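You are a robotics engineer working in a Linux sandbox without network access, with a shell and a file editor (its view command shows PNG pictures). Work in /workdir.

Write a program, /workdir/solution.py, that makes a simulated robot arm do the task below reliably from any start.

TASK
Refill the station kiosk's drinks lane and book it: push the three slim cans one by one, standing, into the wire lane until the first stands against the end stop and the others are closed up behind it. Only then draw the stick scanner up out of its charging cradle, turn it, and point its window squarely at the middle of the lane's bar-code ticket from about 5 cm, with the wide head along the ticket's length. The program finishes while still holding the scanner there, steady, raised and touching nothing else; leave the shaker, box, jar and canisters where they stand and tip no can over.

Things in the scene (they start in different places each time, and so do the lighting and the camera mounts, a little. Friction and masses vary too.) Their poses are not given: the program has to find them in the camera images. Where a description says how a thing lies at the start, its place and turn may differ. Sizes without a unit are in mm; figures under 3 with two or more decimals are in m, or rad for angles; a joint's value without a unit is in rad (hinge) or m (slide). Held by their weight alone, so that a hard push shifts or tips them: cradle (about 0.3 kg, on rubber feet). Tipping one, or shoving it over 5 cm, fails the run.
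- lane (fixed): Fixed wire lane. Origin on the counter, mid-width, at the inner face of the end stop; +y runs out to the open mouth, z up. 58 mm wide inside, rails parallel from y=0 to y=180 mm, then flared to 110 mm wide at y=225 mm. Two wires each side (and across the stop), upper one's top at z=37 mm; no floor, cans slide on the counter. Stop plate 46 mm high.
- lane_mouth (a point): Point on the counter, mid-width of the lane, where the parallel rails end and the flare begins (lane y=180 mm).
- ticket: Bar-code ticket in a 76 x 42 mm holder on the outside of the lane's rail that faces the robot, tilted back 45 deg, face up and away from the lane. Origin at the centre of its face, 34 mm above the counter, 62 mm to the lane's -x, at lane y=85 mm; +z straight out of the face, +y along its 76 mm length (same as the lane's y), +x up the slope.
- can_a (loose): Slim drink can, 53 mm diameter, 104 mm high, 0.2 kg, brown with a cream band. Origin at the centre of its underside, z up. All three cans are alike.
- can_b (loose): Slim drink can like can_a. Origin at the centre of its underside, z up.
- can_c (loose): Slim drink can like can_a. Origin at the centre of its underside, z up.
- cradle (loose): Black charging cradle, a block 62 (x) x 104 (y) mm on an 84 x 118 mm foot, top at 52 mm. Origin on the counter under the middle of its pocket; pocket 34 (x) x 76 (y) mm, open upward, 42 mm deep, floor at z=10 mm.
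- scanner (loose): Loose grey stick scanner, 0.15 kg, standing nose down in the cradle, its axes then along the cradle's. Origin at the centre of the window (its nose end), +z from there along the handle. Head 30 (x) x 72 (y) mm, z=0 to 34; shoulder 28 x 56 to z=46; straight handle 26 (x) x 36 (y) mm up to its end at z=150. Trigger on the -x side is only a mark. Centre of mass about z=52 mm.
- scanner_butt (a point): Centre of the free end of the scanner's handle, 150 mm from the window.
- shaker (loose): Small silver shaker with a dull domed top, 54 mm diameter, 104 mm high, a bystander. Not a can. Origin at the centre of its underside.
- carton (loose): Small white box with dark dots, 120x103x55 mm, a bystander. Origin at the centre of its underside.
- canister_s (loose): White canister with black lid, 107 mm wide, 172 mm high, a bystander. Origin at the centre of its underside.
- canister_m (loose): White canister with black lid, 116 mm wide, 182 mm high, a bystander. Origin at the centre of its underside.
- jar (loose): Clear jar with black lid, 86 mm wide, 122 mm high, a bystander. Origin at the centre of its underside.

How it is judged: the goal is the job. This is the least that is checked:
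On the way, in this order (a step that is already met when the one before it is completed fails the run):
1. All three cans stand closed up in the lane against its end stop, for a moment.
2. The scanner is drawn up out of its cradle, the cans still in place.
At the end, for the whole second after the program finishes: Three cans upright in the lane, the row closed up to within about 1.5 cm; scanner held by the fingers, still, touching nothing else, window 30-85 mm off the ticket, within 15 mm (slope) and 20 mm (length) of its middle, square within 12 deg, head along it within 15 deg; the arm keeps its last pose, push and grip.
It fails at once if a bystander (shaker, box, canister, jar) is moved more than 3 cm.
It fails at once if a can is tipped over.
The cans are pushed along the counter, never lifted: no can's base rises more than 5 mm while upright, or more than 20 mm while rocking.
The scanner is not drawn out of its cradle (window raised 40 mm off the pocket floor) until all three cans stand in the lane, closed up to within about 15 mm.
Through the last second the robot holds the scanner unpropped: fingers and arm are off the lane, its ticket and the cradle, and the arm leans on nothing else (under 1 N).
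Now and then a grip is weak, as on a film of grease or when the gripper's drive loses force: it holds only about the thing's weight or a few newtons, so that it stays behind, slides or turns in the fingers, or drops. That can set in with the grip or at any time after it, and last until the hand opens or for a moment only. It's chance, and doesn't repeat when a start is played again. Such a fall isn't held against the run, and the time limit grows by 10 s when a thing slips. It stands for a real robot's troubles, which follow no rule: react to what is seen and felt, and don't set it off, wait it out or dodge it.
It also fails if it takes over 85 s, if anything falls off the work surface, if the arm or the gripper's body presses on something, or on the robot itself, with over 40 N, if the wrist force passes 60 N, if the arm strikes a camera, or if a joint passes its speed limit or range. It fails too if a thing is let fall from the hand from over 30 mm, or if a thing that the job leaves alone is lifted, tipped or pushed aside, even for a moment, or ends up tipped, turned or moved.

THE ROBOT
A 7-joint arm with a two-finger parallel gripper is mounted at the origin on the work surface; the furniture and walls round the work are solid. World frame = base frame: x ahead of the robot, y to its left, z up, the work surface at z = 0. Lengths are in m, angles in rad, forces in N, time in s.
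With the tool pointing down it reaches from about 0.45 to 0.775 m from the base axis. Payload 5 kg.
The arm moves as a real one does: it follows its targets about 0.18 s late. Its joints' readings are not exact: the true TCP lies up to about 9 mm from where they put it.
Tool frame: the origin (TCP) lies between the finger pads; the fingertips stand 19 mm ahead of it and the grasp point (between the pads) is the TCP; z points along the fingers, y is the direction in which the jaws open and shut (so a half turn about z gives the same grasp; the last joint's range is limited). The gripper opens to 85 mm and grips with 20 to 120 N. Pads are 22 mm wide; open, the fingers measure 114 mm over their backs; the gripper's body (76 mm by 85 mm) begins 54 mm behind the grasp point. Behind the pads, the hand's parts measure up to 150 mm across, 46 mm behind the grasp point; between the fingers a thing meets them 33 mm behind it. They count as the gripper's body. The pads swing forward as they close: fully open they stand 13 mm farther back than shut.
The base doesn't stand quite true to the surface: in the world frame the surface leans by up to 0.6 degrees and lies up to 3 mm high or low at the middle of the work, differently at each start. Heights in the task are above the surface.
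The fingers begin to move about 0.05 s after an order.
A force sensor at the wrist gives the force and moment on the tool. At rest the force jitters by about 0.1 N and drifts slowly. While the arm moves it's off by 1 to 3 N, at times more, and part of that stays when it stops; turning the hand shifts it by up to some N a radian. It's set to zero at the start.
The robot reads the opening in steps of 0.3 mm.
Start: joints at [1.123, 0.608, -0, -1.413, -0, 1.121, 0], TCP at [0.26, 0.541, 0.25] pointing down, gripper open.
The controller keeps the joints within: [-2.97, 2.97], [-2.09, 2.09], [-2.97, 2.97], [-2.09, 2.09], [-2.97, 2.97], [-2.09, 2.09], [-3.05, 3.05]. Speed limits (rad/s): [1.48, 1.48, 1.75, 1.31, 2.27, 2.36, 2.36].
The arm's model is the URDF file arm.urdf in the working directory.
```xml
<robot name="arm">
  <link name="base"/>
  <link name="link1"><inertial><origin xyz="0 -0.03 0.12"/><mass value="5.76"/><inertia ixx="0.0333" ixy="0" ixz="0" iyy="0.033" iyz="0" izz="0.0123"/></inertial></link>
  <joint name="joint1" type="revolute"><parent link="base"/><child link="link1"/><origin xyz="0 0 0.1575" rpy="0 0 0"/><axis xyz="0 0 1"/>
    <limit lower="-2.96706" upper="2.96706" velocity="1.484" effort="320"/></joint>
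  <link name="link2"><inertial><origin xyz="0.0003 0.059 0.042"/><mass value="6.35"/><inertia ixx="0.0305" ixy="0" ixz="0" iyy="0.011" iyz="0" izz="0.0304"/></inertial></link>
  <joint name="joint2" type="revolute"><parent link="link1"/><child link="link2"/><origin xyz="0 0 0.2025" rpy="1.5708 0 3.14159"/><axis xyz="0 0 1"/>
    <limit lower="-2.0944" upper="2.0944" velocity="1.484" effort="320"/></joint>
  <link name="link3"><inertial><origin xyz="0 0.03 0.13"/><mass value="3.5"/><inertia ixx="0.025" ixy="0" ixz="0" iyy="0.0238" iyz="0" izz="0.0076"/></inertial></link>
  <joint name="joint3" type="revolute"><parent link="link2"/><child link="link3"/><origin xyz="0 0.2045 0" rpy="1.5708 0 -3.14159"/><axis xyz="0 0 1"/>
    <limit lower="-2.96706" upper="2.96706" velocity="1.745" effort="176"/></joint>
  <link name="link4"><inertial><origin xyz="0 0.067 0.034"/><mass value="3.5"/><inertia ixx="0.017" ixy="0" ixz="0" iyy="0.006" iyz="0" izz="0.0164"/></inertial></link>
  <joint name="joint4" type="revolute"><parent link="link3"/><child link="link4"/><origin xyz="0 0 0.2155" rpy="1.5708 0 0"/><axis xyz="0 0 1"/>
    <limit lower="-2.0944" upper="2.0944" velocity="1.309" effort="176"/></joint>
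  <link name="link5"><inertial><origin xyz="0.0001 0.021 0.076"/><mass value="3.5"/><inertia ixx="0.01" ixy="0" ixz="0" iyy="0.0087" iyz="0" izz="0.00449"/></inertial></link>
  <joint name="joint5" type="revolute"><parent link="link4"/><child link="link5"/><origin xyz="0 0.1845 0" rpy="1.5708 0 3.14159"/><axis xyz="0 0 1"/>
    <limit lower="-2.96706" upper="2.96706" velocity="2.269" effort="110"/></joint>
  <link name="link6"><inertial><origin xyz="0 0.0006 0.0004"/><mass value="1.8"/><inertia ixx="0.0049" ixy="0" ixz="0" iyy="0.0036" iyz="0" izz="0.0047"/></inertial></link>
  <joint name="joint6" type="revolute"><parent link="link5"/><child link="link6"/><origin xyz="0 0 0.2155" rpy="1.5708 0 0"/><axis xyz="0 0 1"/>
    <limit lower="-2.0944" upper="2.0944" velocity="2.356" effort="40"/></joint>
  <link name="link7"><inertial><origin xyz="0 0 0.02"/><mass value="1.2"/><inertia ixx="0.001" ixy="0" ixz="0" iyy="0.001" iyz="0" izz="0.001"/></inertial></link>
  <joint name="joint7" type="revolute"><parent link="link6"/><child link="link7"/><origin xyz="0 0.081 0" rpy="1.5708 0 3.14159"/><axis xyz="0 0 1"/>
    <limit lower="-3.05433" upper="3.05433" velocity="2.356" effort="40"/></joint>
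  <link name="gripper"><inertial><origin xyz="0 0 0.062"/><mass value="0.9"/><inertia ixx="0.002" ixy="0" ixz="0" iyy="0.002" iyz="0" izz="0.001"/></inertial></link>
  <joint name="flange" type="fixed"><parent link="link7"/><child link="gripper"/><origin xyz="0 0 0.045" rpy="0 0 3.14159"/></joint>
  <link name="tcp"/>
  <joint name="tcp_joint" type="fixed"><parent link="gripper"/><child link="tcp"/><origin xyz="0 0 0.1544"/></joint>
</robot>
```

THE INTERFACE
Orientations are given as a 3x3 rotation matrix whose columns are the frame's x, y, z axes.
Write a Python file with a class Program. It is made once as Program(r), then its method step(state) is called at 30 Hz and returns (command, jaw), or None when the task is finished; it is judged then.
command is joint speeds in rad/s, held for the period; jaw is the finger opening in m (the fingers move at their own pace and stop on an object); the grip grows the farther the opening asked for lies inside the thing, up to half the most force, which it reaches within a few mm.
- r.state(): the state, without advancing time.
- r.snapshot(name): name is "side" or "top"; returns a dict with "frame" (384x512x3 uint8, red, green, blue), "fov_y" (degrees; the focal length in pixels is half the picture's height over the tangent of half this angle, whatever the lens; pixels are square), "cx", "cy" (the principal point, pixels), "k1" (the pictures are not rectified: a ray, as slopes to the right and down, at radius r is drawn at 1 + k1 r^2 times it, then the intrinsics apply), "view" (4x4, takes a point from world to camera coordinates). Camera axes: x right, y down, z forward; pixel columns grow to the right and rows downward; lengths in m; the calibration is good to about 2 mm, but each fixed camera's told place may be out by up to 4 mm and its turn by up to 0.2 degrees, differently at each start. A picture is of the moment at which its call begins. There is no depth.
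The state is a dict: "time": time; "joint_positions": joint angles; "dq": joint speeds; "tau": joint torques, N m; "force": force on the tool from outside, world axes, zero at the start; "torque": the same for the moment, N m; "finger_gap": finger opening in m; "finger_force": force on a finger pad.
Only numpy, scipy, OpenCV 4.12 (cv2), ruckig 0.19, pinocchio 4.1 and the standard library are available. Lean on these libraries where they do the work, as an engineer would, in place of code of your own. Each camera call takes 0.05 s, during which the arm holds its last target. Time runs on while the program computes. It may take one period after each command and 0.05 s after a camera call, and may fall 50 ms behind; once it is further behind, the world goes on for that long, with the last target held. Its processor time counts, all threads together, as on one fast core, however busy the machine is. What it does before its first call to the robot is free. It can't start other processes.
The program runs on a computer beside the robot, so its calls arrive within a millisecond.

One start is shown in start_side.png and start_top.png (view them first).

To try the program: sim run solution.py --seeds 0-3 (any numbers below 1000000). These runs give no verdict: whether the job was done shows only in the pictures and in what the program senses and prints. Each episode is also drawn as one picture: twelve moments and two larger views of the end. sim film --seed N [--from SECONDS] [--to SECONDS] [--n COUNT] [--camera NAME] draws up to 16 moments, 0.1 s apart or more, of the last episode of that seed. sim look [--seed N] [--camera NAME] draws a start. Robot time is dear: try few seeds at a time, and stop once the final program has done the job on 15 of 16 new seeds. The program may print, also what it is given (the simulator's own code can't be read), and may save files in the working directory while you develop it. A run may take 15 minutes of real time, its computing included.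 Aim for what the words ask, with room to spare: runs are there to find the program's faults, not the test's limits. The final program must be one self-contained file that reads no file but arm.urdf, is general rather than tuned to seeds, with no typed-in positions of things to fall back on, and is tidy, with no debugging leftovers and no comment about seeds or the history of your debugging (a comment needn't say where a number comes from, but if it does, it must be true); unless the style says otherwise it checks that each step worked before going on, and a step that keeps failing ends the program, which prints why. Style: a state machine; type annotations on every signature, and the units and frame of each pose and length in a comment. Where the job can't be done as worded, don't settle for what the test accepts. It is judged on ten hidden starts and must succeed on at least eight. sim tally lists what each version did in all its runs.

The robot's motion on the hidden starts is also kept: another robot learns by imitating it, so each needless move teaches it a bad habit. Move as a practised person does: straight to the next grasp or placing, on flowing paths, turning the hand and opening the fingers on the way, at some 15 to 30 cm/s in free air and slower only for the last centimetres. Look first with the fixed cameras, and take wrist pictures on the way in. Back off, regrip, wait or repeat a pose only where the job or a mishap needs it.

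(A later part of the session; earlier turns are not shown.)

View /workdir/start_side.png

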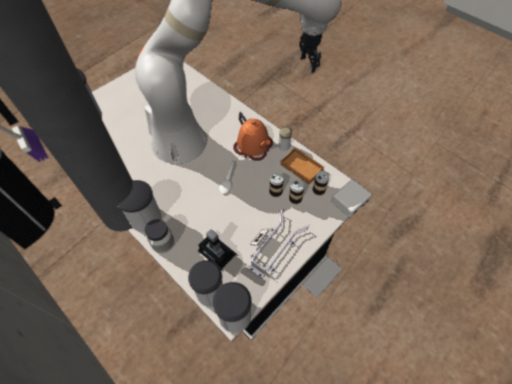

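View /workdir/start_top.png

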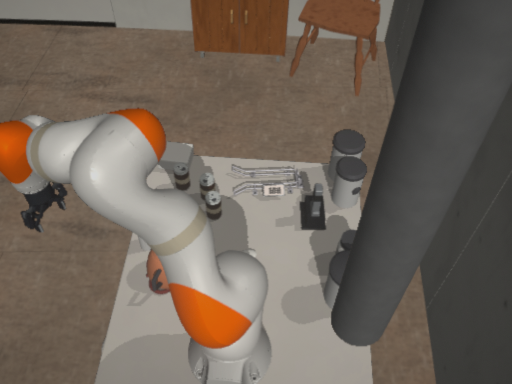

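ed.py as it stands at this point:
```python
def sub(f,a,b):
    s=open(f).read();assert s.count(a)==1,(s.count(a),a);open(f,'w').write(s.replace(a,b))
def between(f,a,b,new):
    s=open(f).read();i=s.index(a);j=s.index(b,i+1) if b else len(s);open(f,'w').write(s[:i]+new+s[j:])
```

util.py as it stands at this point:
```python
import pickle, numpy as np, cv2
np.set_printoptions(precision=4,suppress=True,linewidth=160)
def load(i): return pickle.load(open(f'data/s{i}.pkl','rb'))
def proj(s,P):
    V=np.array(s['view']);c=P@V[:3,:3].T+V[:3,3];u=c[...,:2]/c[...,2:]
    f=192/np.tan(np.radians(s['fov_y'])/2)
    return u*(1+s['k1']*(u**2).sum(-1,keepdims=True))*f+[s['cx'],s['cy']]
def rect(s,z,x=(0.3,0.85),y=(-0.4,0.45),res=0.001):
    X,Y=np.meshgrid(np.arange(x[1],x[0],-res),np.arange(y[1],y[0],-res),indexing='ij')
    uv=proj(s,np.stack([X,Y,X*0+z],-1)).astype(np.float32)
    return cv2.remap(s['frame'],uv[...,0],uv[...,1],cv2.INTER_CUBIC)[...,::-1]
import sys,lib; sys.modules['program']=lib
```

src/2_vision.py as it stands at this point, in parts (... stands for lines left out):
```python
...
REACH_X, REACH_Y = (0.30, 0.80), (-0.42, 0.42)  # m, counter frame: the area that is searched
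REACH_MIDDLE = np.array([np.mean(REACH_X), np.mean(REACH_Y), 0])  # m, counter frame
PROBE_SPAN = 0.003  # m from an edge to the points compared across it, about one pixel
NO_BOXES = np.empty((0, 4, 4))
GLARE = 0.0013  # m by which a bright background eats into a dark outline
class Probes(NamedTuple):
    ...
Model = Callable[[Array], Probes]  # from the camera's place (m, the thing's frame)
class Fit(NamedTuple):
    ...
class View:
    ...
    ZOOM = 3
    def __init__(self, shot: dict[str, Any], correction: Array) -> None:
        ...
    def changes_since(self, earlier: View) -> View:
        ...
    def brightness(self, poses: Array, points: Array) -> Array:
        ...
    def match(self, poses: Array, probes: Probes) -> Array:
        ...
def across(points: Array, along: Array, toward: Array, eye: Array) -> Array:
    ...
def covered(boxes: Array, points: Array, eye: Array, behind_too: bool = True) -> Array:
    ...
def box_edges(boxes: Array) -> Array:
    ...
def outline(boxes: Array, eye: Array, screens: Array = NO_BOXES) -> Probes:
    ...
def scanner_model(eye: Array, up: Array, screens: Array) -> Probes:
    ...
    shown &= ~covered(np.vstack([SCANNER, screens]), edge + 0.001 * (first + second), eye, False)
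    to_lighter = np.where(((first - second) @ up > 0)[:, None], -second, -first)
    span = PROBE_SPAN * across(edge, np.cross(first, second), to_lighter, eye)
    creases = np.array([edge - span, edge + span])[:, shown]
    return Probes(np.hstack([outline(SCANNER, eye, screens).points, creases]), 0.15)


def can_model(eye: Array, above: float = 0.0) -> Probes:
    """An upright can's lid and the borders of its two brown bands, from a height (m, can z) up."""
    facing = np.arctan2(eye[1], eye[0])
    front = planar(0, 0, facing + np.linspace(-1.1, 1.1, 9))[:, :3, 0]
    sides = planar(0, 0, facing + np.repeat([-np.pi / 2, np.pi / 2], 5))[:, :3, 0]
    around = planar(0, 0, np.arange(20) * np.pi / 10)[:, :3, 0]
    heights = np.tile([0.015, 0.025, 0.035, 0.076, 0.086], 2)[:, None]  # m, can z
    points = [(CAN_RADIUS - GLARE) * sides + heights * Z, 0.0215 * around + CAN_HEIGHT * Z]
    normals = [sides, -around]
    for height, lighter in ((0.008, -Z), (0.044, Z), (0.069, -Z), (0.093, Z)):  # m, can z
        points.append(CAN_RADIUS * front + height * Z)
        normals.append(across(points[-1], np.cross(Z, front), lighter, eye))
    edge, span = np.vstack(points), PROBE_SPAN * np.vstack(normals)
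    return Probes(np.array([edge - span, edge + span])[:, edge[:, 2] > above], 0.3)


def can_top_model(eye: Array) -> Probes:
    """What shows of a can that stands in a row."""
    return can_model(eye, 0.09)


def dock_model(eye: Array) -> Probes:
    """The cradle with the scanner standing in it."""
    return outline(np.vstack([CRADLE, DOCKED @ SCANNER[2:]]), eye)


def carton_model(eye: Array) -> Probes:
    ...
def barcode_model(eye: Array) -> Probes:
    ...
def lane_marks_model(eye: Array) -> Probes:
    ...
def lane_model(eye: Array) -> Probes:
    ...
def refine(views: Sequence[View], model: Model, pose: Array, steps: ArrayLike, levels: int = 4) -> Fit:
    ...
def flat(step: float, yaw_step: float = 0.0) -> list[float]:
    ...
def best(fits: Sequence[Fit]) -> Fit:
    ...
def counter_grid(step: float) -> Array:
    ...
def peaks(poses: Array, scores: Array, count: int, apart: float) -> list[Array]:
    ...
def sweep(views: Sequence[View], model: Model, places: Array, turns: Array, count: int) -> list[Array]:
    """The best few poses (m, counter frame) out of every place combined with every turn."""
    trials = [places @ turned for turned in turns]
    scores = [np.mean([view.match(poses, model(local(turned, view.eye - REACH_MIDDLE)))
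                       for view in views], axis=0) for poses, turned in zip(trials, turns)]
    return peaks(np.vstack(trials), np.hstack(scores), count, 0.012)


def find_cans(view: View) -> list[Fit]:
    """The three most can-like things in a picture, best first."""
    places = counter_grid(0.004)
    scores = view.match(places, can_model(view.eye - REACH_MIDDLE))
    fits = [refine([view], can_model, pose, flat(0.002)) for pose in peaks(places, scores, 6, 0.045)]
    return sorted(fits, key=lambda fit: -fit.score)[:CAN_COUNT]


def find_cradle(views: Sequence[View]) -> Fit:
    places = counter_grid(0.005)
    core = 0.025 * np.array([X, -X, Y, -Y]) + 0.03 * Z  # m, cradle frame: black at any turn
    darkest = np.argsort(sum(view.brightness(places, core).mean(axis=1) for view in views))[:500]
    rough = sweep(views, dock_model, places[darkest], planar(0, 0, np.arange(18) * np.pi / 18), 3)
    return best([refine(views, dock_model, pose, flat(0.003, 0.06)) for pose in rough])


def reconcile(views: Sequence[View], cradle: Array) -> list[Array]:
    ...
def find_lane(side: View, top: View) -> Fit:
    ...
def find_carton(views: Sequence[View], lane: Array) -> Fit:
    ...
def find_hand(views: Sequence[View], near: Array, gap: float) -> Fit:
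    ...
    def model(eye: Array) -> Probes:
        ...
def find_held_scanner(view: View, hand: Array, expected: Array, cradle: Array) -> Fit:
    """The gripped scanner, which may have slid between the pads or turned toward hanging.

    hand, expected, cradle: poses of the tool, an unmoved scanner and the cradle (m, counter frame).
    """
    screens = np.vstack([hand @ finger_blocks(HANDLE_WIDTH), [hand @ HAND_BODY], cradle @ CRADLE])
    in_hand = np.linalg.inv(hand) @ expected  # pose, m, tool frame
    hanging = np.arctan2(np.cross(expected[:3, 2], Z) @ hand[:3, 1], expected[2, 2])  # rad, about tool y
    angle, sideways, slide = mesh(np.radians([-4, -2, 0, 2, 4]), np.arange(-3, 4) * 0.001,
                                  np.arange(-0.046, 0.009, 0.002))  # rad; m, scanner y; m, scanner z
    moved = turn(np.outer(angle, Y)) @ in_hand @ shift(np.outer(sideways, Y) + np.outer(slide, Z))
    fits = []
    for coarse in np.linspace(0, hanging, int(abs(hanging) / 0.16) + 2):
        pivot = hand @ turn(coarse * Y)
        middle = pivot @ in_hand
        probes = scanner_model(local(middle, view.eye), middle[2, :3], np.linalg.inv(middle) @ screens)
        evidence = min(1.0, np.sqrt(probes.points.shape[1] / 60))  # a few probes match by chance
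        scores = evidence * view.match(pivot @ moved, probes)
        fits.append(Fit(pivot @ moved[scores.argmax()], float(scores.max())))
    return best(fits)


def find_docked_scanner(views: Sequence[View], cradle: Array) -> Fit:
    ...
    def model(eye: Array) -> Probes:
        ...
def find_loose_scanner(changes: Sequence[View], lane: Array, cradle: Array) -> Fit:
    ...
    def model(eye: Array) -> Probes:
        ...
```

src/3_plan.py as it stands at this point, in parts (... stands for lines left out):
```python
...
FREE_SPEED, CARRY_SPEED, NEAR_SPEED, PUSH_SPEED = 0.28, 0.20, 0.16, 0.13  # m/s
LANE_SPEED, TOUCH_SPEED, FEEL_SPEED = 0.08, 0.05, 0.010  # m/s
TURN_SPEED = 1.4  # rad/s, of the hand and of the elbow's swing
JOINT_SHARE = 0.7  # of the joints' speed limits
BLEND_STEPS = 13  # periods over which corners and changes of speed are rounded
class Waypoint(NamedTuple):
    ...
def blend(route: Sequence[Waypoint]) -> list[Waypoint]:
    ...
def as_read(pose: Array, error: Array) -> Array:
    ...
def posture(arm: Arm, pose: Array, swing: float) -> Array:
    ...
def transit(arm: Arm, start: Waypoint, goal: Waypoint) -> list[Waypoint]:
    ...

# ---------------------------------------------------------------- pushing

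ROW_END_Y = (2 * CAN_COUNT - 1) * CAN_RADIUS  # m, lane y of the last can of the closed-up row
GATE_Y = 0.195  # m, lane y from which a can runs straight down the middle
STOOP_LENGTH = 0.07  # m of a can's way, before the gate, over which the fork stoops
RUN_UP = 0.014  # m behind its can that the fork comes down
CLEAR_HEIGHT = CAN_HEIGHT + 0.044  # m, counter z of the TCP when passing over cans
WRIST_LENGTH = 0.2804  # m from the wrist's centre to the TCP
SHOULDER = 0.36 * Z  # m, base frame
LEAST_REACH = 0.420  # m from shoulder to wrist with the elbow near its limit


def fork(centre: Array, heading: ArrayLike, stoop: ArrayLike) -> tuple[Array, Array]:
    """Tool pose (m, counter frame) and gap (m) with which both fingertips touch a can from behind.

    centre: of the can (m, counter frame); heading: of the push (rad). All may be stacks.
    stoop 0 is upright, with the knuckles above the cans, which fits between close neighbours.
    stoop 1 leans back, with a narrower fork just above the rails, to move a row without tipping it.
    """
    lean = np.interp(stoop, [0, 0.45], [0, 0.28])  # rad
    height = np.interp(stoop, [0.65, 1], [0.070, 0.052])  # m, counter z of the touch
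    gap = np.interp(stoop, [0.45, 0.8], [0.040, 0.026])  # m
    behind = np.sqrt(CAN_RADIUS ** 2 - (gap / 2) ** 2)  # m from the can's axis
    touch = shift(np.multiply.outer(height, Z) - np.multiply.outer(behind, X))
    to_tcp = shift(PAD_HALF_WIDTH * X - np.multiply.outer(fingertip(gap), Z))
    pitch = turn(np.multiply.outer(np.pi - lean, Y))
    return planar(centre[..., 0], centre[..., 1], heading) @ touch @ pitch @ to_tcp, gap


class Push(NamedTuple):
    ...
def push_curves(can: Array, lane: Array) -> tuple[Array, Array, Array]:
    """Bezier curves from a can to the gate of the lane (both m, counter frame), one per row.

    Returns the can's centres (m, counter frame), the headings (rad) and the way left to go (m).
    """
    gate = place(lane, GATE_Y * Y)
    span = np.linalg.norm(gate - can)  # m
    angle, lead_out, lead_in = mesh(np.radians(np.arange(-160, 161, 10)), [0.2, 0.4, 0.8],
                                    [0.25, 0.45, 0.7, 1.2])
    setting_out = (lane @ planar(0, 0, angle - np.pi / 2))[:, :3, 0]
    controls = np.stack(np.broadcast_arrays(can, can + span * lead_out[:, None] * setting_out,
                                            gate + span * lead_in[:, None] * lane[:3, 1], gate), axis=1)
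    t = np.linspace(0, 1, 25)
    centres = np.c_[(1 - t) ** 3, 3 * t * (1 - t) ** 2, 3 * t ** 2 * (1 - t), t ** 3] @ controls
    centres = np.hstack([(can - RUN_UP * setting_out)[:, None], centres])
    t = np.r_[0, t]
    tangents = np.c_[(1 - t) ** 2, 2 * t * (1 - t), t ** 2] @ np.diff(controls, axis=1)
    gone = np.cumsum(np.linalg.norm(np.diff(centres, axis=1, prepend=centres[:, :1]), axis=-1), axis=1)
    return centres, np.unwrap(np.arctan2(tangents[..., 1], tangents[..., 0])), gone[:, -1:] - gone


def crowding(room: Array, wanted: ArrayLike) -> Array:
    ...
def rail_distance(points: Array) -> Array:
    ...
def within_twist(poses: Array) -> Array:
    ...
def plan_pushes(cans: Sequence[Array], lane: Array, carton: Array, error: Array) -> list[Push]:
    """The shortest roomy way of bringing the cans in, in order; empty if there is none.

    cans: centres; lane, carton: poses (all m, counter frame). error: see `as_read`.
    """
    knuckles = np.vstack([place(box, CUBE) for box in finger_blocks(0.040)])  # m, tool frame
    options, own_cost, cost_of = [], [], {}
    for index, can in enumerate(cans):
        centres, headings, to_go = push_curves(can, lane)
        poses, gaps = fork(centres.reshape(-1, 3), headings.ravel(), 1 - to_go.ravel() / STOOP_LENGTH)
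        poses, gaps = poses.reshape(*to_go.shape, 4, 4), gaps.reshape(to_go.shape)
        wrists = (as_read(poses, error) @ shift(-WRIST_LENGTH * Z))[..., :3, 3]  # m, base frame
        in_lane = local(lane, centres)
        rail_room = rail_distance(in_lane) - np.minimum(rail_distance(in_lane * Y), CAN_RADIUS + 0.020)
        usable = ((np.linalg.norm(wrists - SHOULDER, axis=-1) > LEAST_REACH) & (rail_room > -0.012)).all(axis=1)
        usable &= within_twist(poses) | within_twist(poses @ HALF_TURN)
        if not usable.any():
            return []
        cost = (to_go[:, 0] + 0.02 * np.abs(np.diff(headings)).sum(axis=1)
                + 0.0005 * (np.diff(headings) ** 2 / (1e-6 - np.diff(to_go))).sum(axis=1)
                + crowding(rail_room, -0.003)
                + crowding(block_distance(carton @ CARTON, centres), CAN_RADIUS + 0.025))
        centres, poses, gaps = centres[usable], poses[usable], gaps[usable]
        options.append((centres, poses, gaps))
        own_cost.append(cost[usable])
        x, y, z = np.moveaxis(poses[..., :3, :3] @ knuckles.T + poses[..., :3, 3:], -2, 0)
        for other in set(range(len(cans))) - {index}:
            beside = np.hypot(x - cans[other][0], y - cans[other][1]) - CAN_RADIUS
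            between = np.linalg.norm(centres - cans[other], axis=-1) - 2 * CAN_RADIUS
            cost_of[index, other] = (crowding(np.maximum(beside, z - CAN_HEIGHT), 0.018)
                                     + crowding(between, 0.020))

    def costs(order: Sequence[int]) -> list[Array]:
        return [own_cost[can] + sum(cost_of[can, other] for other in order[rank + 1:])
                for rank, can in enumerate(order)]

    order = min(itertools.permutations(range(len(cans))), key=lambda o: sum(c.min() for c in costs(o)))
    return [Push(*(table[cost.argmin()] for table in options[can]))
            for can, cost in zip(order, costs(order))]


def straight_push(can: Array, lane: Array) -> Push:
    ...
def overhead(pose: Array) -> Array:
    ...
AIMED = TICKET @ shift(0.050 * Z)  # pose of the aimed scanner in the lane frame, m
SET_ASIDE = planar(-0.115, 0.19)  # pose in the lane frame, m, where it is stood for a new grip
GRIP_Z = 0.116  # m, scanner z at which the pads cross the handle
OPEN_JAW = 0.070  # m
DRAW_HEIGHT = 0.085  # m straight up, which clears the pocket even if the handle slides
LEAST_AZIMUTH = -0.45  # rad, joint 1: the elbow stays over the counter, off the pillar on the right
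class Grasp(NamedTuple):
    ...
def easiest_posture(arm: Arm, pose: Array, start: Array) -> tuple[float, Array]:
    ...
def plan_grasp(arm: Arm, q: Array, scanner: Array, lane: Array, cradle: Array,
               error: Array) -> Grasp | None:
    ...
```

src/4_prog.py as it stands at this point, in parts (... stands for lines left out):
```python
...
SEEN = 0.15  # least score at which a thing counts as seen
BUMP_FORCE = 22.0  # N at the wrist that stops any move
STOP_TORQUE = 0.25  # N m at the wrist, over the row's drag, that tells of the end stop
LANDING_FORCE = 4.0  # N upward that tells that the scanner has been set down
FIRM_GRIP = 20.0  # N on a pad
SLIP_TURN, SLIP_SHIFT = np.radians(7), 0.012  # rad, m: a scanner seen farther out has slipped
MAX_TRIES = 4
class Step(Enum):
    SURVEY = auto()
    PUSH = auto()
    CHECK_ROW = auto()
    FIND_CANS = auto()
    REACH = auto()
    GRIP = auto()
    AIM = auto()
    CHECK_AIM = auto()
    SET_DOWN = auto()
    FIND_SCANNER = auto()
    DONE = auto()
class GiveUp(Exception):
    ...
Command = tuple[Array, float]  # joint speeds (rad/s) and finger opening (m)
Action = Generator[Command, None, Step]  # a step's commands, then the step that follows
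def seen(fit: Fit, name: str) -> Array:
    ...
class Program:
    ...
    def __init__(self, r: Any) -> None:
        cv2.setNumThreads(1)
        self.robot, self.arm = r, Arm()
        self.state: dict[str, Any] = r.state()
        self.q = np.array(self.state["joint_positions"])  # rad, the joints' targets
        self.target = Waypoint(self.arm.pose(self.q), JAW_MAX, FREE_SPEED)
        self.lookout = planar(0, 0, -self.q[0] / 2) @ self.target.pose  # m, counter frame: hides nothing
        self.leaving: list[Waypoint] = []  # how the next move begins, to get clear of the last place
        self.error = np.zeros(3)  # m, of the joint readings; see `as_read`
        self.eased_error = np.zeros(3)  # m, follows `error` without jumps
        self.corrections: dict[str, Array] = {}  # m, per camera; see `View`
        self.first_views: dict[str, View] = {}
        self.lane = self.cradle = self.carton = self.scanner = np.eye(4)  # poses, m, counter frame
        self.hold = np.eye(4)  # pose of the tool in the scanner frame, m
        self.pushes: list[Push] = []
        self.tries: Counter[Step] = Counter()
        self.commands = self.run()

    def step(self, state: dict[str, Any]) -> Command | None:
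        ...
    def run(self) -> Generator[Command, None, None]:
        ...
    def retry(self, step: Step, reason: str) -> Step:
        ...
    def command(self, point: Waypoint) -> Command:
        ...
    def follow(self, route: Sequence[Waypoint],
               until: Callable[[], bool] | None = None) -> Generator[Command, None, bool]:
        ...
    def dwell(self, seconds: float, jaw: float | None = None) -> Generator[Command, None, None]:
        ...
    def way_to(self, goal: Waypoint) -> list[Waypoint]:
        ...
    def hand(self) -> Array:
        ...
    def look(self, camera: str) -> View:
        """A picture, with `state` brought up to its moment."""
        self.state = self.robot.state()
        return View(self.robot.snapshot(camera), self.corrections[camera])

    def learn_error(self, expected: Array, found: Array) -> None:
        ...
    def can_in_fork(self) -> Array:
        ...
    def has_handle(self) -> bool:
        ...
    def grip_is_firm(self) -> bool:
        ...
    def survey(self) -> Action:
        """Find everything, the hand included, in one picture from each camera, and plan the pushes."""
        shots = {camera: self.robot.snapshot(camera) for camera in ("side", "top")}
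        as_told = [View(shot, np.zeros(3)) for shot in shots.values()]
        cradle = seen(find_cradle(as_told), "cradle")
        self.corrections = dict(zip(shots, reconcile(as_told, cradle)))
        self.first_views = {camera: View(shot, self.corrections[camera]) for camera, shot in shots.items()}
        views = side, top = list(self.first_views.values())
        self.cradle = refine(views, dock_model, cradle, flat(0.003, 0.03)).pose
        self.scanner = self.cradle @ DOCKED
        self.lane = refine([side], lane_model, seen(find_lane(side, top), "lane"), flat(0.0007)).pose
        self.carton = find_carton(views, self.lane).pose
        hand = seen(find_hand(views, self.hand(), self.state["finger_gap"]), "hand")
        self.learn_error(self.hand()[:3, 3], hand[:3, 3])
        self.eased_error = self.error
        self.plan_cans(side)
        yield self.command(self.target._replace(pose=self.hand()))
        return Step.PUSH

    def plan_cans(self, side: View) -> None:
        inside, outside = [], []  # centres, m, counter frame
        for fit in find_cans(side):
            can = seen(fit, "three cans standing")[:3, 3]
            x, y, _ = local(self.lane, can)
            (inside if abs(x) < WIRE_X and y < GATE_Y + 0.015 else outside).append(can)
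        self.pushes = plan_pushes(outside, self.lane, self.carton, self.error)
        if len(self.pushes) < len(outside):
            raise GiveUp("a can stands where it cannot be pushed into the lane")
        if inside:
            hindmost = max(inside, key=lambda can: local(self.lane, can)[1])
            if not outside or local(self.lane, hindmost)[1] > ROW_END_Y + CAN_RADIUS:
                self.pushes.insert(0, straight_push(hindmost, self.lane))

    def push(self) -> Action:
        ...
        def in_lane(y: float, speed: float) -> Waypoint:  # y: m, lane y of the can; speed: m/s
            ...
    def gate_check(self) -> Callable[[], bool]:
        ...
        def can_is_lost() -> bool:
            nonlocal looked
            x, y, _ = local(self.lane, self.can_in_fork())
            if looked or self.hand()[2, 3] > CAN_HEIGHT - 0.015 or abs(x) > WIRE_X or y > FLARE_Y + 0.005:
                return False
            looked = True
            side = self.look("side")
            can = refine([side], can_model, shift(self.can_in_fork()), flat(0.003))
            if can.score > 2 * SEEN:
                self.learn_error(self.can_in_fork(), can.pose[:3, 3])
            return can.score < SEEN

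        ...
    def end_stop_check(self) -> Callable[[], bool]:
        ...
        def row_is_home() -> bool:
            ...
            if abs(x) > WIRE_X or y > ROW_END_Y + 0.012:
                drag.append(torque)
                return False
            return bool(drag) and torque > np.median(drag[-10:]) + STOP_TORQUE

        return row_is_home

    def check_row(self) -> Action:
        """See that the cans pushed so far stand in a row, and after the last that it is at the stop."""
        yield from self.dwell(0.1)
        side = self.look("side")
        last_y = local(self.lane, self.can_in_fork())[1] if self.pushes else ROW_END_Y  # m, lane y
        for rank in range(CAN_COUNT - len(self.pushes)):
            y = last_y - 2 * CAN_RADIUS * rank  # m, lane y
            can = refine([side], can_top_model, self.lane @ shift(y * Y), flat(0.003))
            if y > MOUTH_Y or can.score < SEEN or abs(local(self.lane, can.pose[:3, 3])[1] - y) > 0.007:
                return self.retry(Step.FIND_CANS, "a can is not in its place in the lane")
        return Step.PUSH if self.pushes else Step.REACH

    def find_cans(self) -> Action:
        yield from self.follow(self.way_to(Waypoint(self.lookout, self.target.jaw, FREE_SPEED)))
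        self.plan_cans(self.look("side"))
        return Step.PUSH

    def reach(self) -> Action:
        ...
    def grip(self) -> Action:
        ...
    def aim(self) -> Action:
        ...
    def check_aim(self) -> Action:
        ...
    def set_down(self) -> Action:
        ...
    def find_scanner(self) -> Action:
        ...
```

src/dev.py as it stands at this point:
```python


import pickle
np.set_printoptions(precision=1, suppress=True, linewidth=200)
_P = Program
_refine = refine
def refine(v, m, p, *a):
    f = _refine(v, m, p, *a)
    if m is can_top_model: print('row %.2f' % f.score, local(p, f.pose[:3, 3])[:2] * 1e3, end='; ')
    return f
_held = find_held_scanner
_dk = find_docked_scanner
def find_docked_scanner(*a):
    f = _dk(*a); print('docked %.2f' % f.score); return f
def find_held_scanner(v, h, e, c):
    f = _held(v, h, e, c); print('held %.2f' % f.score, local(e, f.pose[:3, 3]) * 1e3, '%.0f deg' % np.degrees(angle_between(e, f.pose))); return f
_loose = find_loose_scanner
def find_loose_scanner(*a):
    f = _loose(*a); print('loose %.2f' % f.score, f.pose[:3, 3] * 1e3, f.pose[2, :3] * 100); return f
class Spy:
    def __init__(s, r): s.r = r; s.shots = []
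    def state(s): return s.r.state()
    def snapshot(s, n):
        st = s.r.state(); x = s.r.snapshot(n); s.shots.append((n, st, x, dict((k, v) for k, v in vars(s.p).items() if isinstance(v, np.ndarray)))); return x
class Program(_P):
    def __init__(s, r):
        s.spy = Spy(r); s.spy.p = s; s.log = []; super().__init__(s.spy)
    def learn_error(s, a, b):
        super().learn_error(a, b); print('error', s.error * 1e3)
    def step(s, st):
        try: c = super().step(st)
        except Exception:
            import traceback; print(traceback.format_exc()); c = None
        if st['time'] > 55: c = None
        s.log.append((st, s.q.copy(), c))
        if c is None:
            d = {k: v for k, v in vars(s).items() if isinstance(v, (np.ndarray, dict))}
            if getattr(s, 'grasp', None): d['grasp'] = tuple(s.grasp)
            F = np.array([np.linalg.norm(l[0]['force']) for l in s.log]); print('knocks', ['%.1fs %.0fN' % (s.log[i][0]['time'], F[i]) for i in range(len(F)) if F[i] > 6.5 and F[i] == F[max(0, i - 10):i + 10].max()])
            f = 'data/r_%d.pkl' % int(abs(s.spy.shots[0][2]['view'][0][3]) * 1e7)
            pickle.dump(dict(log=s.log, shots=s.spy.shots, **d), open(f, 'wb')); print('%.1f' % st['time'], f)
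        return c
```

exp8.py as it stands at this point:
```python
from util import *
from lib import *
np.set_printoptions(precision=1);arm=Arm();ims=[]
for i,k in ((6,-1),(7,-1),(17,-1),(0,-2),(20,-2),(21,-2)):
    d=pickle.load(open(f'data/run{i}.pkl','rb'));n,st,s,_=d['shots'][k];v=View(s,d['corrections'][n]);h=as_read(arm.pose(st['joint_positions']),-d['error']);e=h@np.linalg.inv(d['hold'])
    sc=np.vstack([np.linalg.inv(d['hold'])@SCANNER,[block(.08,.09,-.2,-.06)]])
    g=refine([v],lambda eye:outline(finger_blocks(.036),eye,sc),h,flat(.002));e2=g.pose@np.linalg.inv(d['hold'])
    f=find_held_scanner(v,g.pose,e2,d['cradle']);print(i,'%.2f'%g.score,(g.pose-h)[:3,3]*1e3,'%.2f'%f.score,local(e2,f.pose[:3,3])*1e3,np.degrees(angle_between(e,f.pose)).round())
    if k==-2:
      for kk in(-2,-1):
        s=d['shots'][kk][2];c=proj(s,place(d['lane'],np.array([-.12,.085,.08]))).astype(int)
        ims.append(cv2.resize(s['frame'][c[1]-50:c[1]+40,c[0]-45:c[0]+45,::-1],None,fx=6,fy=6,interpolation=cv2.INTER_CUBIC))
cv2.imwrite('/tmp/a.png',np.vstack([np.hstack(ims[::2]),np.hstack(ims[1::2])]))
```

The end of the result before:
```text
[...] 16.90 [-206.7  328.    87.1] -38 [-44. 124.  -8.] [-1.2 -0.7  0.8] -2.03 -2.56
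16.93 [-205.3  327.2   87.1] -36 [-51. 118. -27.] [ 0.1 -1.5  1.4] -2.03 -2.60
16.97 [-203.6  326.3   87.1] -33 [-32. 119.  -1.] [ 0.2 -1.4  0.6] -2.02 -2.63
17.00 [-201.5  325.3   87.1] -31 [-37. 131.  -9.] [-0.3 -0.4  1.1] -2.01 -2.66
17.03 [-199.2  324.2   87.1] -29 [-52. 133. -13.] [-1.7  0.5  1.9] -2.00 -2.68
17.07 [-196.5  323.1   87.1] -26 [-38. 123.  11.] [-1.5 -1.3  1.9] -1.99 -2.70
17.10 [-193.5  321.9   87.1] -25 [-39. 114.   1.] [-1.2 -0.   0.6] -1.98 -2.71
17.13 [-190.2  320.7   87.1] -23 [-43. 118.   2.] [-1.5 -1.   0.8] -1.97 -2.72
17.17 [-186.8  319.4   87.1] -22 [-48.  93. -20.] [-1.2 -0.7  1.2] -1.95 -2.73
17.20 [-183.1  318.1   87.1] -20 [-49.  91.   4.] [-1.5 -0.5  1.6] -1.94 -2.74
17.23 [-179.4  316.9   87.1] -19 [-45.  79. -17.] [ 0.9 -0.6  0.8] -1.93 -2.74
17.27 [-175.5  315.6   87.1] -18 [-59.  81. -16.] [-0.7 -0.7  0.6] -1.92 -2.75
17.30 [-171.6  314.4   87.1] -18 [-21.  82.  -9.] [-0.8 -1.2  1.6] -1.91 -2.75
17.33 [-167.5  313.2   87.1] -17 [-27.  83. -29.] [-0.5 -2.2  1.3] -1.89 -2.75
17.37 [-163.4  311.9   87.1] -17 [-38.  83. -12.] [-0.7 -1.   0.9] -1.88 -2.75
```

```bash
cd /workdir; python - <<'E'
from ed import *
f='src/2_vision.py'
sub(f,"def can_model(eye: Array, above: float = 0.0)","def can_model(eye: Array)")
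sub(f,"two brown bands, from a height (m, can z) up.","two brown bands.")
sub(f,"[:, edge[:, 2] > above], 0.3)",", 0.3)")
between(f,"def can_top_model","def dock_model",'''def can_band_model(eye: Array) -> Probes:
    """A can's upper brown band, darker than both the cream band and the lid: a mere edge is not."""
    front = planar(0, 0, np.arctan2(eye[1], eye[0]) + np.linspace(-0.9, 0.9, 9))[:, :3, 0]
    rings = ((CAN_RADIUS, 0.081), (CAN_RADIUS, 0.056), (0.018, CAN_HEIGHT))  # m: radius, can z
    return Probes(np.array([radius * front + height * Z for radius, height in rings]), 0.08)


''')
between(f,"def find_cans","def find_cradle",'''def find_can(view: View, near: Array) -> Fit:
    """An upright can within about a centimetre of a point (m, counter frame)."""
    pose, score = refine([view], can_model, shift(near), flat(0.003))
    return Fit(pose, score * max(float(view.match(pose, can_band_model(local(pose, view.eye)))[0]), 0))


def find_cans(view: View) -> list[Fit]:
    """The three most can-like things in a picture that do not overlap, best first."""
    places = counter_grid(0.004)
    scores = view.match(places, can_model(view.eye - REACH_MIDDLE))
    fits = [find_can(view, pose[:3, 3]) for pose in peaks(places, scores, 20, 0.015)]
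    cans: list[Fit] = []
    for fit in sorted(fits, key=lambda fit: -fit.score):
        if all(np.linalg.norm(local(can.pose, fit.pose[:3, 3])) > 1.8 * CAN_RADIUS for can in cans):
            cans.append(fit)
    return cans[:CAN_COUNT]


''')
sub(f,'''        scores = evidence * view.match(pivot @ moved, probes)
''','''        doubt = np.minimum(0.6 * np.abs(coarse + angle) + 3 * np.abs(slide), 0.1)  # slips are rare
        scores = evidence * view.match(pivot @ moved, probes) - doubt
''')
f='src/3_plan.py'
between(f,"    angle, lead_out, lead_in = mesh","    gone = np.cumsum",'''    angle, lead_out, lead_in = mesh(np.radians(np.arange(-170, 171, 10)), [0.2, 0.4, 0.7],
                                    [0.2, 0.4, 0.65, 1.0])
    setting_out = (lane @ planar(0, 0, angle - np.pi / 2))[:, :3, 0]
    seated = can + min(SEATING, 0.15 * span) * setting_out
    controls = np.stack(np.broadcast_arrays(seated, seated + span * lead_out[:, None] * setting_out,
                                            gate + span * lead_in[:, None] * lane[:3, 1], gate), axis=1)
    t = np.linspace(0, 1, 25)
    centres = np.c_[(1 - t) ** 3, 3 * t * (1 - t) ** 2, 3 * t ** 2 * (1 - t), t ** 3] @ controls
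    centres = np.hstack([can - np.array([[RUN_UP], [0]]) * setting_out[:, None], centres])
    t = np.r_[0, 0, t]
    tangents = np.c_[(1 - t) ** 2, 2 * t * (1 - t), t ** 2] @ np.diff(controls, axis=1)
''')
sub(f,"CLEAR_HEIGHT = ","SEATING = 0.020  # m of straight push in which a can settles into the fork\nCLEAR_HEIGHT = ")
sub(f,'''        usable &= within''','''        bends = np.abs(np.diff(headings)) / (1e-6 - np.diff(to_go))  # rad/m
        usable &= within''')
sub(f,"+ 0.0005 * (np.diff(headings) ** 2 / (1e-6 - np.diff(to_go))).sum(axis=1)","+ 0.05 * (bends.max(axis=1) * EASY_RADIUS) ** 2")
sub(f,"SEATING = ","EASY_RADIUS = 0.04  # m; in much tighter turns a can may roll out of the fork\nSEATING = ")
sub(f,"np.interp(stoop, [0.45, 0.8], [0.040, 0.026])","np.interp(stoop, [0.45, 0.85], [FORK_GAP, 0.028])")
sub(f,"finger_blocks(0.040)","finger_blocks(FORK_GAP)")
sub(f,"RUN_UP = ","FORK_GAP = 0.038  # m\nRUN_UP = ")
f='src/4_prog.py'
sub(f,"refine([side], can_model, shift(self.can_in_fork()), flat(0.003))","find_can(side, self.can_in_fork())")
sub(f,"if can.score > 2 * SEEN:","if can.score > SEEN:")
between(f,"    def check_row","        return Step.PUSH if self.pushes else Step.REACH",'''    def check_row(self) -> Action:
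        """See that the front can, which no other hides, has got as far as only a full row takes it."""
        yield from self.dwell(0.1)
        side = self.look("side")
        last_y = local(self.lane, self.can_in_fork())[1]  # m, lane y
        front_y = last_y - 2 * CAN_RADIUS * (CAN_COUNT - 1 - len(self.pushes))  # m, lane y
        front = find_can(side, place(self.lane, front_y * Y))
        found_y = local(self.lane, front.pose[:3, 3])[1]  # m, lane y
        if last_y > MOUTH_Y - CAN_RADIUS or front.score < SEEN or abs(found_y - front_y) > 0.009:
            return self.retry(Step.FIND_CANS, "a can is not in its place in the lane")
        if not self.pushes and found_y > CAN_RADIUS + 0.006:
            return self.retry(Step.FIND_CANS, "the row is short of the end stop")
''')
sub(f,'''        if len(self.pushes) < len(outside):''','''        if len(inside) + len(self.pushes) < CAN_COUNT:''')
between('src/dev.py',"_refine = refine","_held =",'''_fc = find_can
def find_can(v, p):
    import sys
    f = _fc(v, p)
    if sys._getframe(1).f_code.co_name != 'find_cans': print('can %.2f' % f.score, (f.pose[:3, 3] - p)[:2] * 1e3, end='; ')
    return f
''')
E
cat src/[1234]*.py > lib.py; cat > exp9.py <<'E'
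from util import *
from lib import *
import lib
np.set_printoptions(precision=0);arm=Arm();lib.CAN_COUNT=4
S=np.array([[f.score*100 for f in find_cans(View(load(i)['side'],np.zeros(3)))] for i in range(40)]);print(S[:,2],S[:,3])
for i in (20,0,21,6,7,17):
  d=pickle.load(open(f'data/run{i}.pkl','rb'));L=d['lane']
  for n,st,s,_ in d['shots'][3:7]:
    print(i,'%.1f'%st['time'],[(round(f.score,2),(local(L,f.pose[:3,3])[:2]*1e3).round().tolist()) for f in find_cans(View(s,d['corrections'][n]))])
  cans=[f.pose[:3,3] for f in find_cans(d['first_views']['side'])[:3]]
  H=np.array([as_read(arm.pose(st['joint_positions']),-d['error']) for st,_,_ in d['log']]);M=np.array([st['torque'] for st,_,_ in d['log']])
  for c in cans:
    k=np.where((np.linalg.norm(H[:,:2,3]-c[:2],axis=1)<.047)&(H[:,2,3]<.11))[0][0];m=M[k-3:k+1].mean(0)
    for j in range(k,k+30):
        if np.linalg.norm((M[j]-m)[:2])>.08: print('   contact',c[:2]*1e3,'%.1f'%d['log'][j][0]['time'],local(H[j],c)*1e3,(M[j]-m)@H[j,:3,:3]*1e3);break
E
python exp9.py
```

```text
[53. 52. 56. 47. 40. 48. 47. 39. 36. 44. 47. 44. 53. 51. 47. 42. 51. 51. 49. 51. 48. 51. 37. 53. 48. 43. 50. 53. 53. 26. 43. 51. 40. 44. 44. 48. 46. 41. 44.
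 41.] [27. 27. 26. 32. 18. 30. 27. 32. 25. 21. 26. 20. 34. 24. 25. 32. 30. 27. 29. 34. 15. 25. 19. 21. 28. 22. 17. 30. 21. 25. 18. 23. 31. 15. 26. 21. 25. 22. 22.
 21.]
20 5.8 [(0.51, [0.0, 138.0]), (0.1, [-7.0, 453.0]), (0.07, [49.0, 236.0]), (0.07, [-175.0, 324.0])]
20 11.4 [(0.51, [-0.0, 86.0]), (0.28, [-0.0, 141.0]), (0.07, [-74.0, 73.0]), (0.07, [-175.0, 324.0])]
20 13.8 [(0.5, [-0.0, 85.0]), (0.48, [-211.0, 344.0]), (0.29, [1.0, 140.0]), (0.16, [-242.0, 496.0])]
20 18.3 [(0.5, [-0.0, 85.0]), (0.29, [1.0, 140.0]), (0.17, [-45.0, 238.0]), (0.07, [-73.0, 74.0])]
   contact [618. 189.] 8.1 [-37.  -0.  91.] [-137.  145.  -10.]
   contact [431.  93.] 15.5 [-39.  -0.  94.] [156. 205.  28.]
   contact [642.  14.] 4.0 [-29.   1.  89.] [  7. 103. -13.]
0 6.2 [(0.3, [-0.0, 138.0]), (0.28, [30.0, -1.0]), (0.23, [-126.0, 272.0]), (0.06, [-248.0, 484.0])]
0 11.7 [(0.47, [-0.0, 84.0]), (0.33, [30.0, -1.0]), (0.09, [-0.0, 139.0]), (0.06, [-248.0, 484.0])]
0 14.0 [(0.46, [0.0, 83.0]), (0.39, [-103.0, 372.0]), (0.33, [30.0, -1.0]), (0.22, [-328.0, 513.0])]
0 19.8 [(0.43, [-0.0, 26.0]), (0.24, [1.0, 133.0]), (0.19, [-1.0, 76.0]), (0.05, [-250.0, 486.0])]
   contact [561. 156.] 16.3 [-28.  -0.  88.] [-104.  140.  -27.]
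   contact [637. 117.] 3.8 [-30.   1.  87.] [219. 137.  29.]
   contact [527.  59.] 8.7 [-31.  -0.  88.] [-87. 322. -36.]
21 5.9 [(0.47, [-0.0, 139.0]), (0.4, [4.0, 409.0]), (0.21, [30.0, 10.0]), (0.17, [121.0, 453.0])]
21 10.9 [(0.47, [-1.0, 86.0]), (0.41, [4.0, 409.0]), (0.22, [-0.0, 141.0]), (0.19, [30.0, 10.0])]
21 16.8 [(0.37, [-1.0, 28.0]), (0.27, [1.0, 133.0]), (0.27, [-1.0, 81.0]), (0.22, [-299.0, 514.0])]
21 23.1 [(0.38, [-1.0, 28.0]), (0.29, [-1.0, 81.0]), (0.27, [-299.0, 515.0]), (0.25, [0.0, 132.0])]
   contact [503.  79.] 8.2 [-30.  -0.  88.] [-128.  125.  -16.]
   contact [611.  37.] 4.0 [-31.   1.  88.] [-188.  194.  -25.]
   contact [640. 167.] 13.2 [-34.   0.  89.] [-81.  47.   3.]
6 6.2 [(0.52, [0.0, 139.0]), (0.36, [-232.0, 288.0]), (0.27, [24.0, 0.0]), (0.14, [35.0, 380.0])]
6 11.2 [(0.54, [-0.0, 86.0]), (0.36, [-232.0, 288.0]), (0.33, [2.0, 141.0]), (0.27, [24.0, 0.0])]
6 18.2 [(0.35, [1.0, 80.0]), (0.34, [-1.0, 28.0]), (0.28, [1.0, 135.0]), (0.13, [-197.0, 468.0])]
6 23.5 [(0.37, [-1.0, 28.0]), (0.36, [1.0, 80.0]), (0.19, [-118.0, 382.0]), (0.19, [-310.0, 458.0])]
   contact [636. 113.] 3.8 [-32.   4.  88.] [-14. 110.  -5.]
   contact [444. 119.] 13.6 [-33.  -0.  88.] [-83. 268. -23.]
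   contact [571. 168.] 8.4 [-31.  -0.  88.] [214. 150.  18.]
7 6.3 [(0.38, [-1.0, 138.0]), (0.34, [-111.0, 187.0]), (0.32, [24.0, -0.0]), (0.25, [-234.0, 254.0])]
7 12.0 [(0.4, [-1.0, 86.0]), (0.33, [24.0, -0.0]), (0.25, [-234.0, 254.0]), (0.2, [-1.0, 142.0])]
7 19.3 [(0.29, [-1.0, 26.0]), (0.24, [-1.0, 80.0]), (0.19, [53.0, 389.0]), (0.18, [1.0, 135.0])]
7 24.1 [(0.29, [-1.0, 27.0]), (0.27, [-1.0, 81.0]), (0.18, [53.0, 389.0]), (0.17, [-354.0, 446.0])]
   contact [562. 155.] 3.4 [-31.   1.  88.] [-61. 322. -37.]
   contact [581.  11.] 8.3 [27. -0. 87.] [ 152. -171.  -33.]
   contact [465.  85.] 14.7 [29.  0. 88.] [ 133. -138.  -16.]
17 6.2 [(0.55, [-0.0, 137.0]), (0.27, [25.0, 1.0]), (0.18, [-209.0, 493.0]), (0.16, [108.0, 411.0])]
17 12.6 [(0.56, [-0.0, 84.0]), (0.29, [25.0, 2.0]), (0.18, [-209.0, 493.0]), (0.16, [108.0, 411.0])]
17 18.6 [(0.34, [-0.0, 27.0]), (0.32, [3.0, 133.0]), (0.15, [1.0, 77.0]), (0.15, [109.0, 411.0])]
17 23.6 [(0.37, [-1.0, 27.0]), (0.24, [2.0, 132.0]), (0.2, [-294.0, 502.0]), (0.16, [-97.0, 412.0])]
   contact [559.  75.] 3.7 [-33.   2.  88.] [-267.  262.  -39.]
   contact [619. 196.] 14.9 [-29.   0.  88.] [157.  80.   8.]
   contact [407. 158.] 8.8 [-30.  -0.  88.] [-165.  219.  -17.]
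```

```bash
cd /workdir; cat > exp10.py <<'E'
from util import *
from lib import *
import lib
from scipy.ndimage import map_coordinates as mc
np.set_printoptions(precision=2);lib.CAN_COUNT=7
def feat(s,v,f):
    e=local(f.pose,v.eye);front=planar(0,0,np.arctan2(e[1],e[0])+np.linspace(-.9,.9,9))[:,:3,0];s=dict(s,view=v.view)
    g=lambda r,z:np.median([mc(s['frame'][...,c].astype(float),proj(s,place(f.pose,r*front+z*Z)).T[::-1],order=1) for c in range(3)],1)
    b,c,l=g(.0265,.081),g(.0265,.056),g(.018,.104);ch=lambda x:np.log(x[:2]/x[1:])
    br=lambda r,z:np.median(v.brightness(f.pose,r*front+z*Z))
    return np.r_[f.score,v.match(f.pose,can_model(e))[0],ch(c)-ch(l),ch(c),br(.0265,.081),br(.0265,.056),br(.018,.104)]
T=[];F=[]
for i in range(40):
    s=load(i)['side'];v=View(s,np.zeros(3));c=find_cans(v);R=pickle.load(open('/tmp/R2.pkl','rb'))[i][0]
    for f in c:
        t=min(np.linalg.norm((f.pose-r)[:2,3]) for r in R)<.015
        if t: T.append(feat(s,v,f))
        elif f.score>.12: F.append(np.r_[feat(s,v,f),f.pose[:2,3]])
for i in (20,0,21,6,7,17):
  d=pickle.load(open(f'data/run{i}.pkl','rb'));L=d['lane']
  for n,st,s,_ in d['shots'][3:7]:
    v=View(s,d['corrections'][n])
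    for f in find_cans(v):
        x,y,_=local(L,f.pose[:3,3])
        if abs(x)<.004 and 0.02<y<.15: T.append(feat(s,v,f))
print(np.percentile(T,[0,2,50,98,100],axis=0));F=np.array(F);print(len(F));print(F[np.argsort(F[:,-2])][::2])
E
python exp10.py
```

```text
[[0.09 0.17 0.04 0.07 0.03 0.07 0.03 0.23 0.35]
 [0.15 0.27 0.05 0.11 0.05 0.11 0.04 0.25 0.7 ]
 [0.48 0.5  0.09 0.19 0.09 0.19 0.12 0.36 0.95]
 [0.59 0.59 0.16 0.25 0.17 0.27 0.28 0.6  1.04]
 [0.62 0.62 0.17 0.28 0.17 0.28 0.33 0.76 1.06]]
124
[[ 0.22  0.23 -0.46 -0.31  0.05  0.04  0.27  0.77  0.44  0.33  0.15]
 [ 0.28  0.37 -0.05 -0.17 -0.   -0.01  0.29  0.38  0.68  0.35  0.29]
 [ 0.15  0.17 -0.07 -0.17  0.03  0.07  0.26  0.38  0.44  0.35  0.32]
 [ 0.18  0.19 -0.04 -0.16  0.04  0.02  0.49  0.64  0.7   0.35  0.32]
 [ 0.21  0.23 -0.04 -0.17  0.   -0.    0.28  0.41  0.58  0.36  0.33]
 [ 0.21  0.29 -0.04 -0.14  0.06  0.07  0.31  0.4   0.63  0.36  0.28]
 [ 0.22  0.27 -0.04 -0.15  0.03  0.03  0.36  0.45  0.56  0.36  0.32]
 [ 0.3   0.36 -0.04 -0.17  0.05  0.03  0.18  0.31  0.66  0.36  0.29]
 [ 0.22  0.27 -0.05 -0.17  0.01  0.01  0.28  0.43  0.63  0.36  0.3 ]
 [ 0.24  0.26 -0.04 -0.17 -0.   -0.    0.28  0.41  0.6   0.36  0.3 ]
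 [ 0.18  0.18 -0.04 -0.16 -0.   -0.01  0.45  0.68  0.7   0.36  0.28]
 [ 0.17  0.17  0.02  0.02  0.02  0.03  0.72  1.    1.05  0.36 -0.06]
 [ 0.22  0.25 -0.05 -0.16  0.02  0.02  0.25  0.36  0.58  0.36  0.29]
 [ 0.22  0.33 -0.04 -0.17  0.03  0.    0.21  0.28  0.61  0.36  0.29]
 [ 0.17  0.22 -0.03 -0.14  0.03  0.02  0.31  0.41  0.63  0.37  0.3 ]
 [ 0.13  0.16 -0.05 -0.16  0.02  0.02  0.23  0.34  0.62  0.37  0.3 ]
 [ 0.15  0.22  0.03  0.02  0.04  0.05  0.91  1.03  1.23  0.37 -0.05]
 [ 0.24  0.27 -0.05 -0.17  0.    0.01  0.25  0.39  0.6   0.37  0.3 ]
 [ 0.2   0.24 -0.06 -0.16  0.    0.    0.22  0.34  0.58  0.37  0.29]
 [ 0.15  0.19 -0.05 -0.16 -0.01  0.    0.25  0.34  0.57  0.37  0.28]
 [ 0.13  0.19  0.   -0.01  0.05  0.07  0.57  0.97  0.96  0.38  0.2 ]
 [ 0.13  0.22  0.28  0.41  0.31  0.46  0.29  0.54  0.94  0.43  0.28]
 [ 0.15  0.18 -0.23 -0.5   0.    0.02  0.38  0.97  0.63  0.5   0.21]
 [ 0.15  0.19  0.32  0.56  0.36  0.61  0.35  0.55  0.98  0.53  0.29]
 [ 0.13  0.19  0.3   0.42  0.31  0.48  0.39  0.63  0.97  0.54  0.29]
 [ 0.19  0.25  0.28  0.58  0.3   0.61  0.25  0.6   1.01  0.54  0.29]
 [ 0.14  0.18  0.29  0.61  0.31  0.64  0.3   0.62  0.99  0.54  0.29]
 [ 0.18  0.18 -0.28 -0.51  0.02  0.05  0.32  0.97  0.66  0.56  0.21]
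 [ 0.17  0.18 -0.25 -0.49  0.04  0.05  0.35  0.98  0.62  0.56  0.21]
 [ 0.19  0.19 -0.27 -0.64  0.03  0.06  0.25  0.99  0.68  0.56  0.21]
 [ 0.17  0.19 -0.25 -0.48  0.02  0.05  0.32  0.96  0.63  0.56  0.21]
 [ 0.17  0.17 -0.27 -0.49  0.04  0.03  0.31  0.94  0.64  0.56  0.2 ]
 [ 0.25  0.25 -0.04 -0.07 -0.01 -0.03  0.49  0.83  0.99  0.59 -0.26]
 [ 0.32  0.32  0.01 -0.07  0.04 -0.04  0.29  0.71  0.99  0.6  -0.19]
 [ 0.26  0.26 -0.    0.01 -0.    0.01  0.47  0.84  0.96  0.61 -0.23]
 [ 0.31  0.31 -0.03 -0.02 -0.03 -0.    0.38  0.79  0.93  0.62 -0.21]
 [ 0.3   0.3  -0.07 -0.06 -0.06 -0.03  0.46  0.82  1.    0.63 -0.23]
 [ 0.25  0.25 -0.    0.   -0.02  0.01  0.47  0.86  0.99  0.63 -0.2 ]
 [ 0.12  0.24 -0.03 -0.03 -0.04 -0.02  0.61  0.7   0.98  0.65 -0.19]
 [ 0.32  0.32 -0.   -0.01 -0.01 -0.    0.42  0.86  0.99  0.66 -0.17]
 [ 0.27  0.27 -0.03 -0.06  0.05  0.03  0.48  0.76  1.    0.66 -0.21]
 [ 0.21  0.23  0.   -0.03  0.06  0.05  0.38  0.61  0.99  0.66 -0.21]
 [ 0.21  0.24  0.02 -0.01  0.03  0.    0.35  0.53  0.81  0.68 -0.24]
 [ 0.16  0.23 -0.03  0.   -0.02  0.01  0.42  0.4   0.99  0.68 -0.22]
 [ 0.3   0.3  -0.04 -0.01 -0.04  0.05  0.41  0.75  0.97  0.68 -0.23]
 [ 0.27  0.27  0.02 -0.06  0.03 -0.09  0.48  0.86  0.99  0.69 -0.17]
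 [ 0.32  0.32 -0.04 -0.01 -0.03  0.01  0.31  0.75  1.    0.7  -0.19]
 [ 0.26  0.26  0.01 -0.07  0.05  0.    0.52  0.74  0.97  0.7  -0.18]
 [ 0.25  0.25 -0.02 -0.01  0.02  0.02  0.38  0.71  0.92  0.71 -0.2 ]
 [ 0.19  0.22  0.03  0.02  0.02  0.03  0.37  0.89  0.97  0.76  0.2 ]
 [ 0.14  0.16  0.09  0.02  0.13  0.1   0.43  0.58  0.84  0.76  0.2 ]
 [ 0.17  0.21  0.    0.01 -0.    0.02  0.41  0.97  0.9   0.76  0.2 ]
 [ 0.16  0.19  0.02  0.03  0.03  0.03  0.39  0.9   0.84  0.76  0.2 ]
 [ 0.18  0.21  0.   -0.   -0.    0.02  0.37  0.96  0.89  0.76  0.21]
 [ 0.17  0.21  0.03  0.03  0.02  0.03  0.31  0.89  0.83  0.76  0.2 ]
 [ 0.17  0.2   0.02  0.02  0.02  0.03  0.38  0.87  0.84  0.76  0.19]
 [ 0.16  0.18  0.02  0.04  0.02  0.05  0.4   0.84  0.77  0.76  0.2 ]
 [ 0.16  0.18  0.03 -0.    0.01  0.    0.46  0.82  0.83  0.76  0.2 ]
 [ 0.19  0.2   0.03  0.02  0.04  0.04  0.36  0.93  0.8   0.76  0.2 ]
 [ 0.16  0.19  0.03  0.02  0.04  0.05  0.5   0.89  0.92  0.76  0.2 ]
 [ 0.15  0.2   0.03  0.04  0.03  0.06  0.38  0.93  0.81  0.76  0.2 ]
 [ 0.14  0.17  0.05  0.05  0.06  0.05  0.46  0.75  0.81  0.76  0.2 ]]
```

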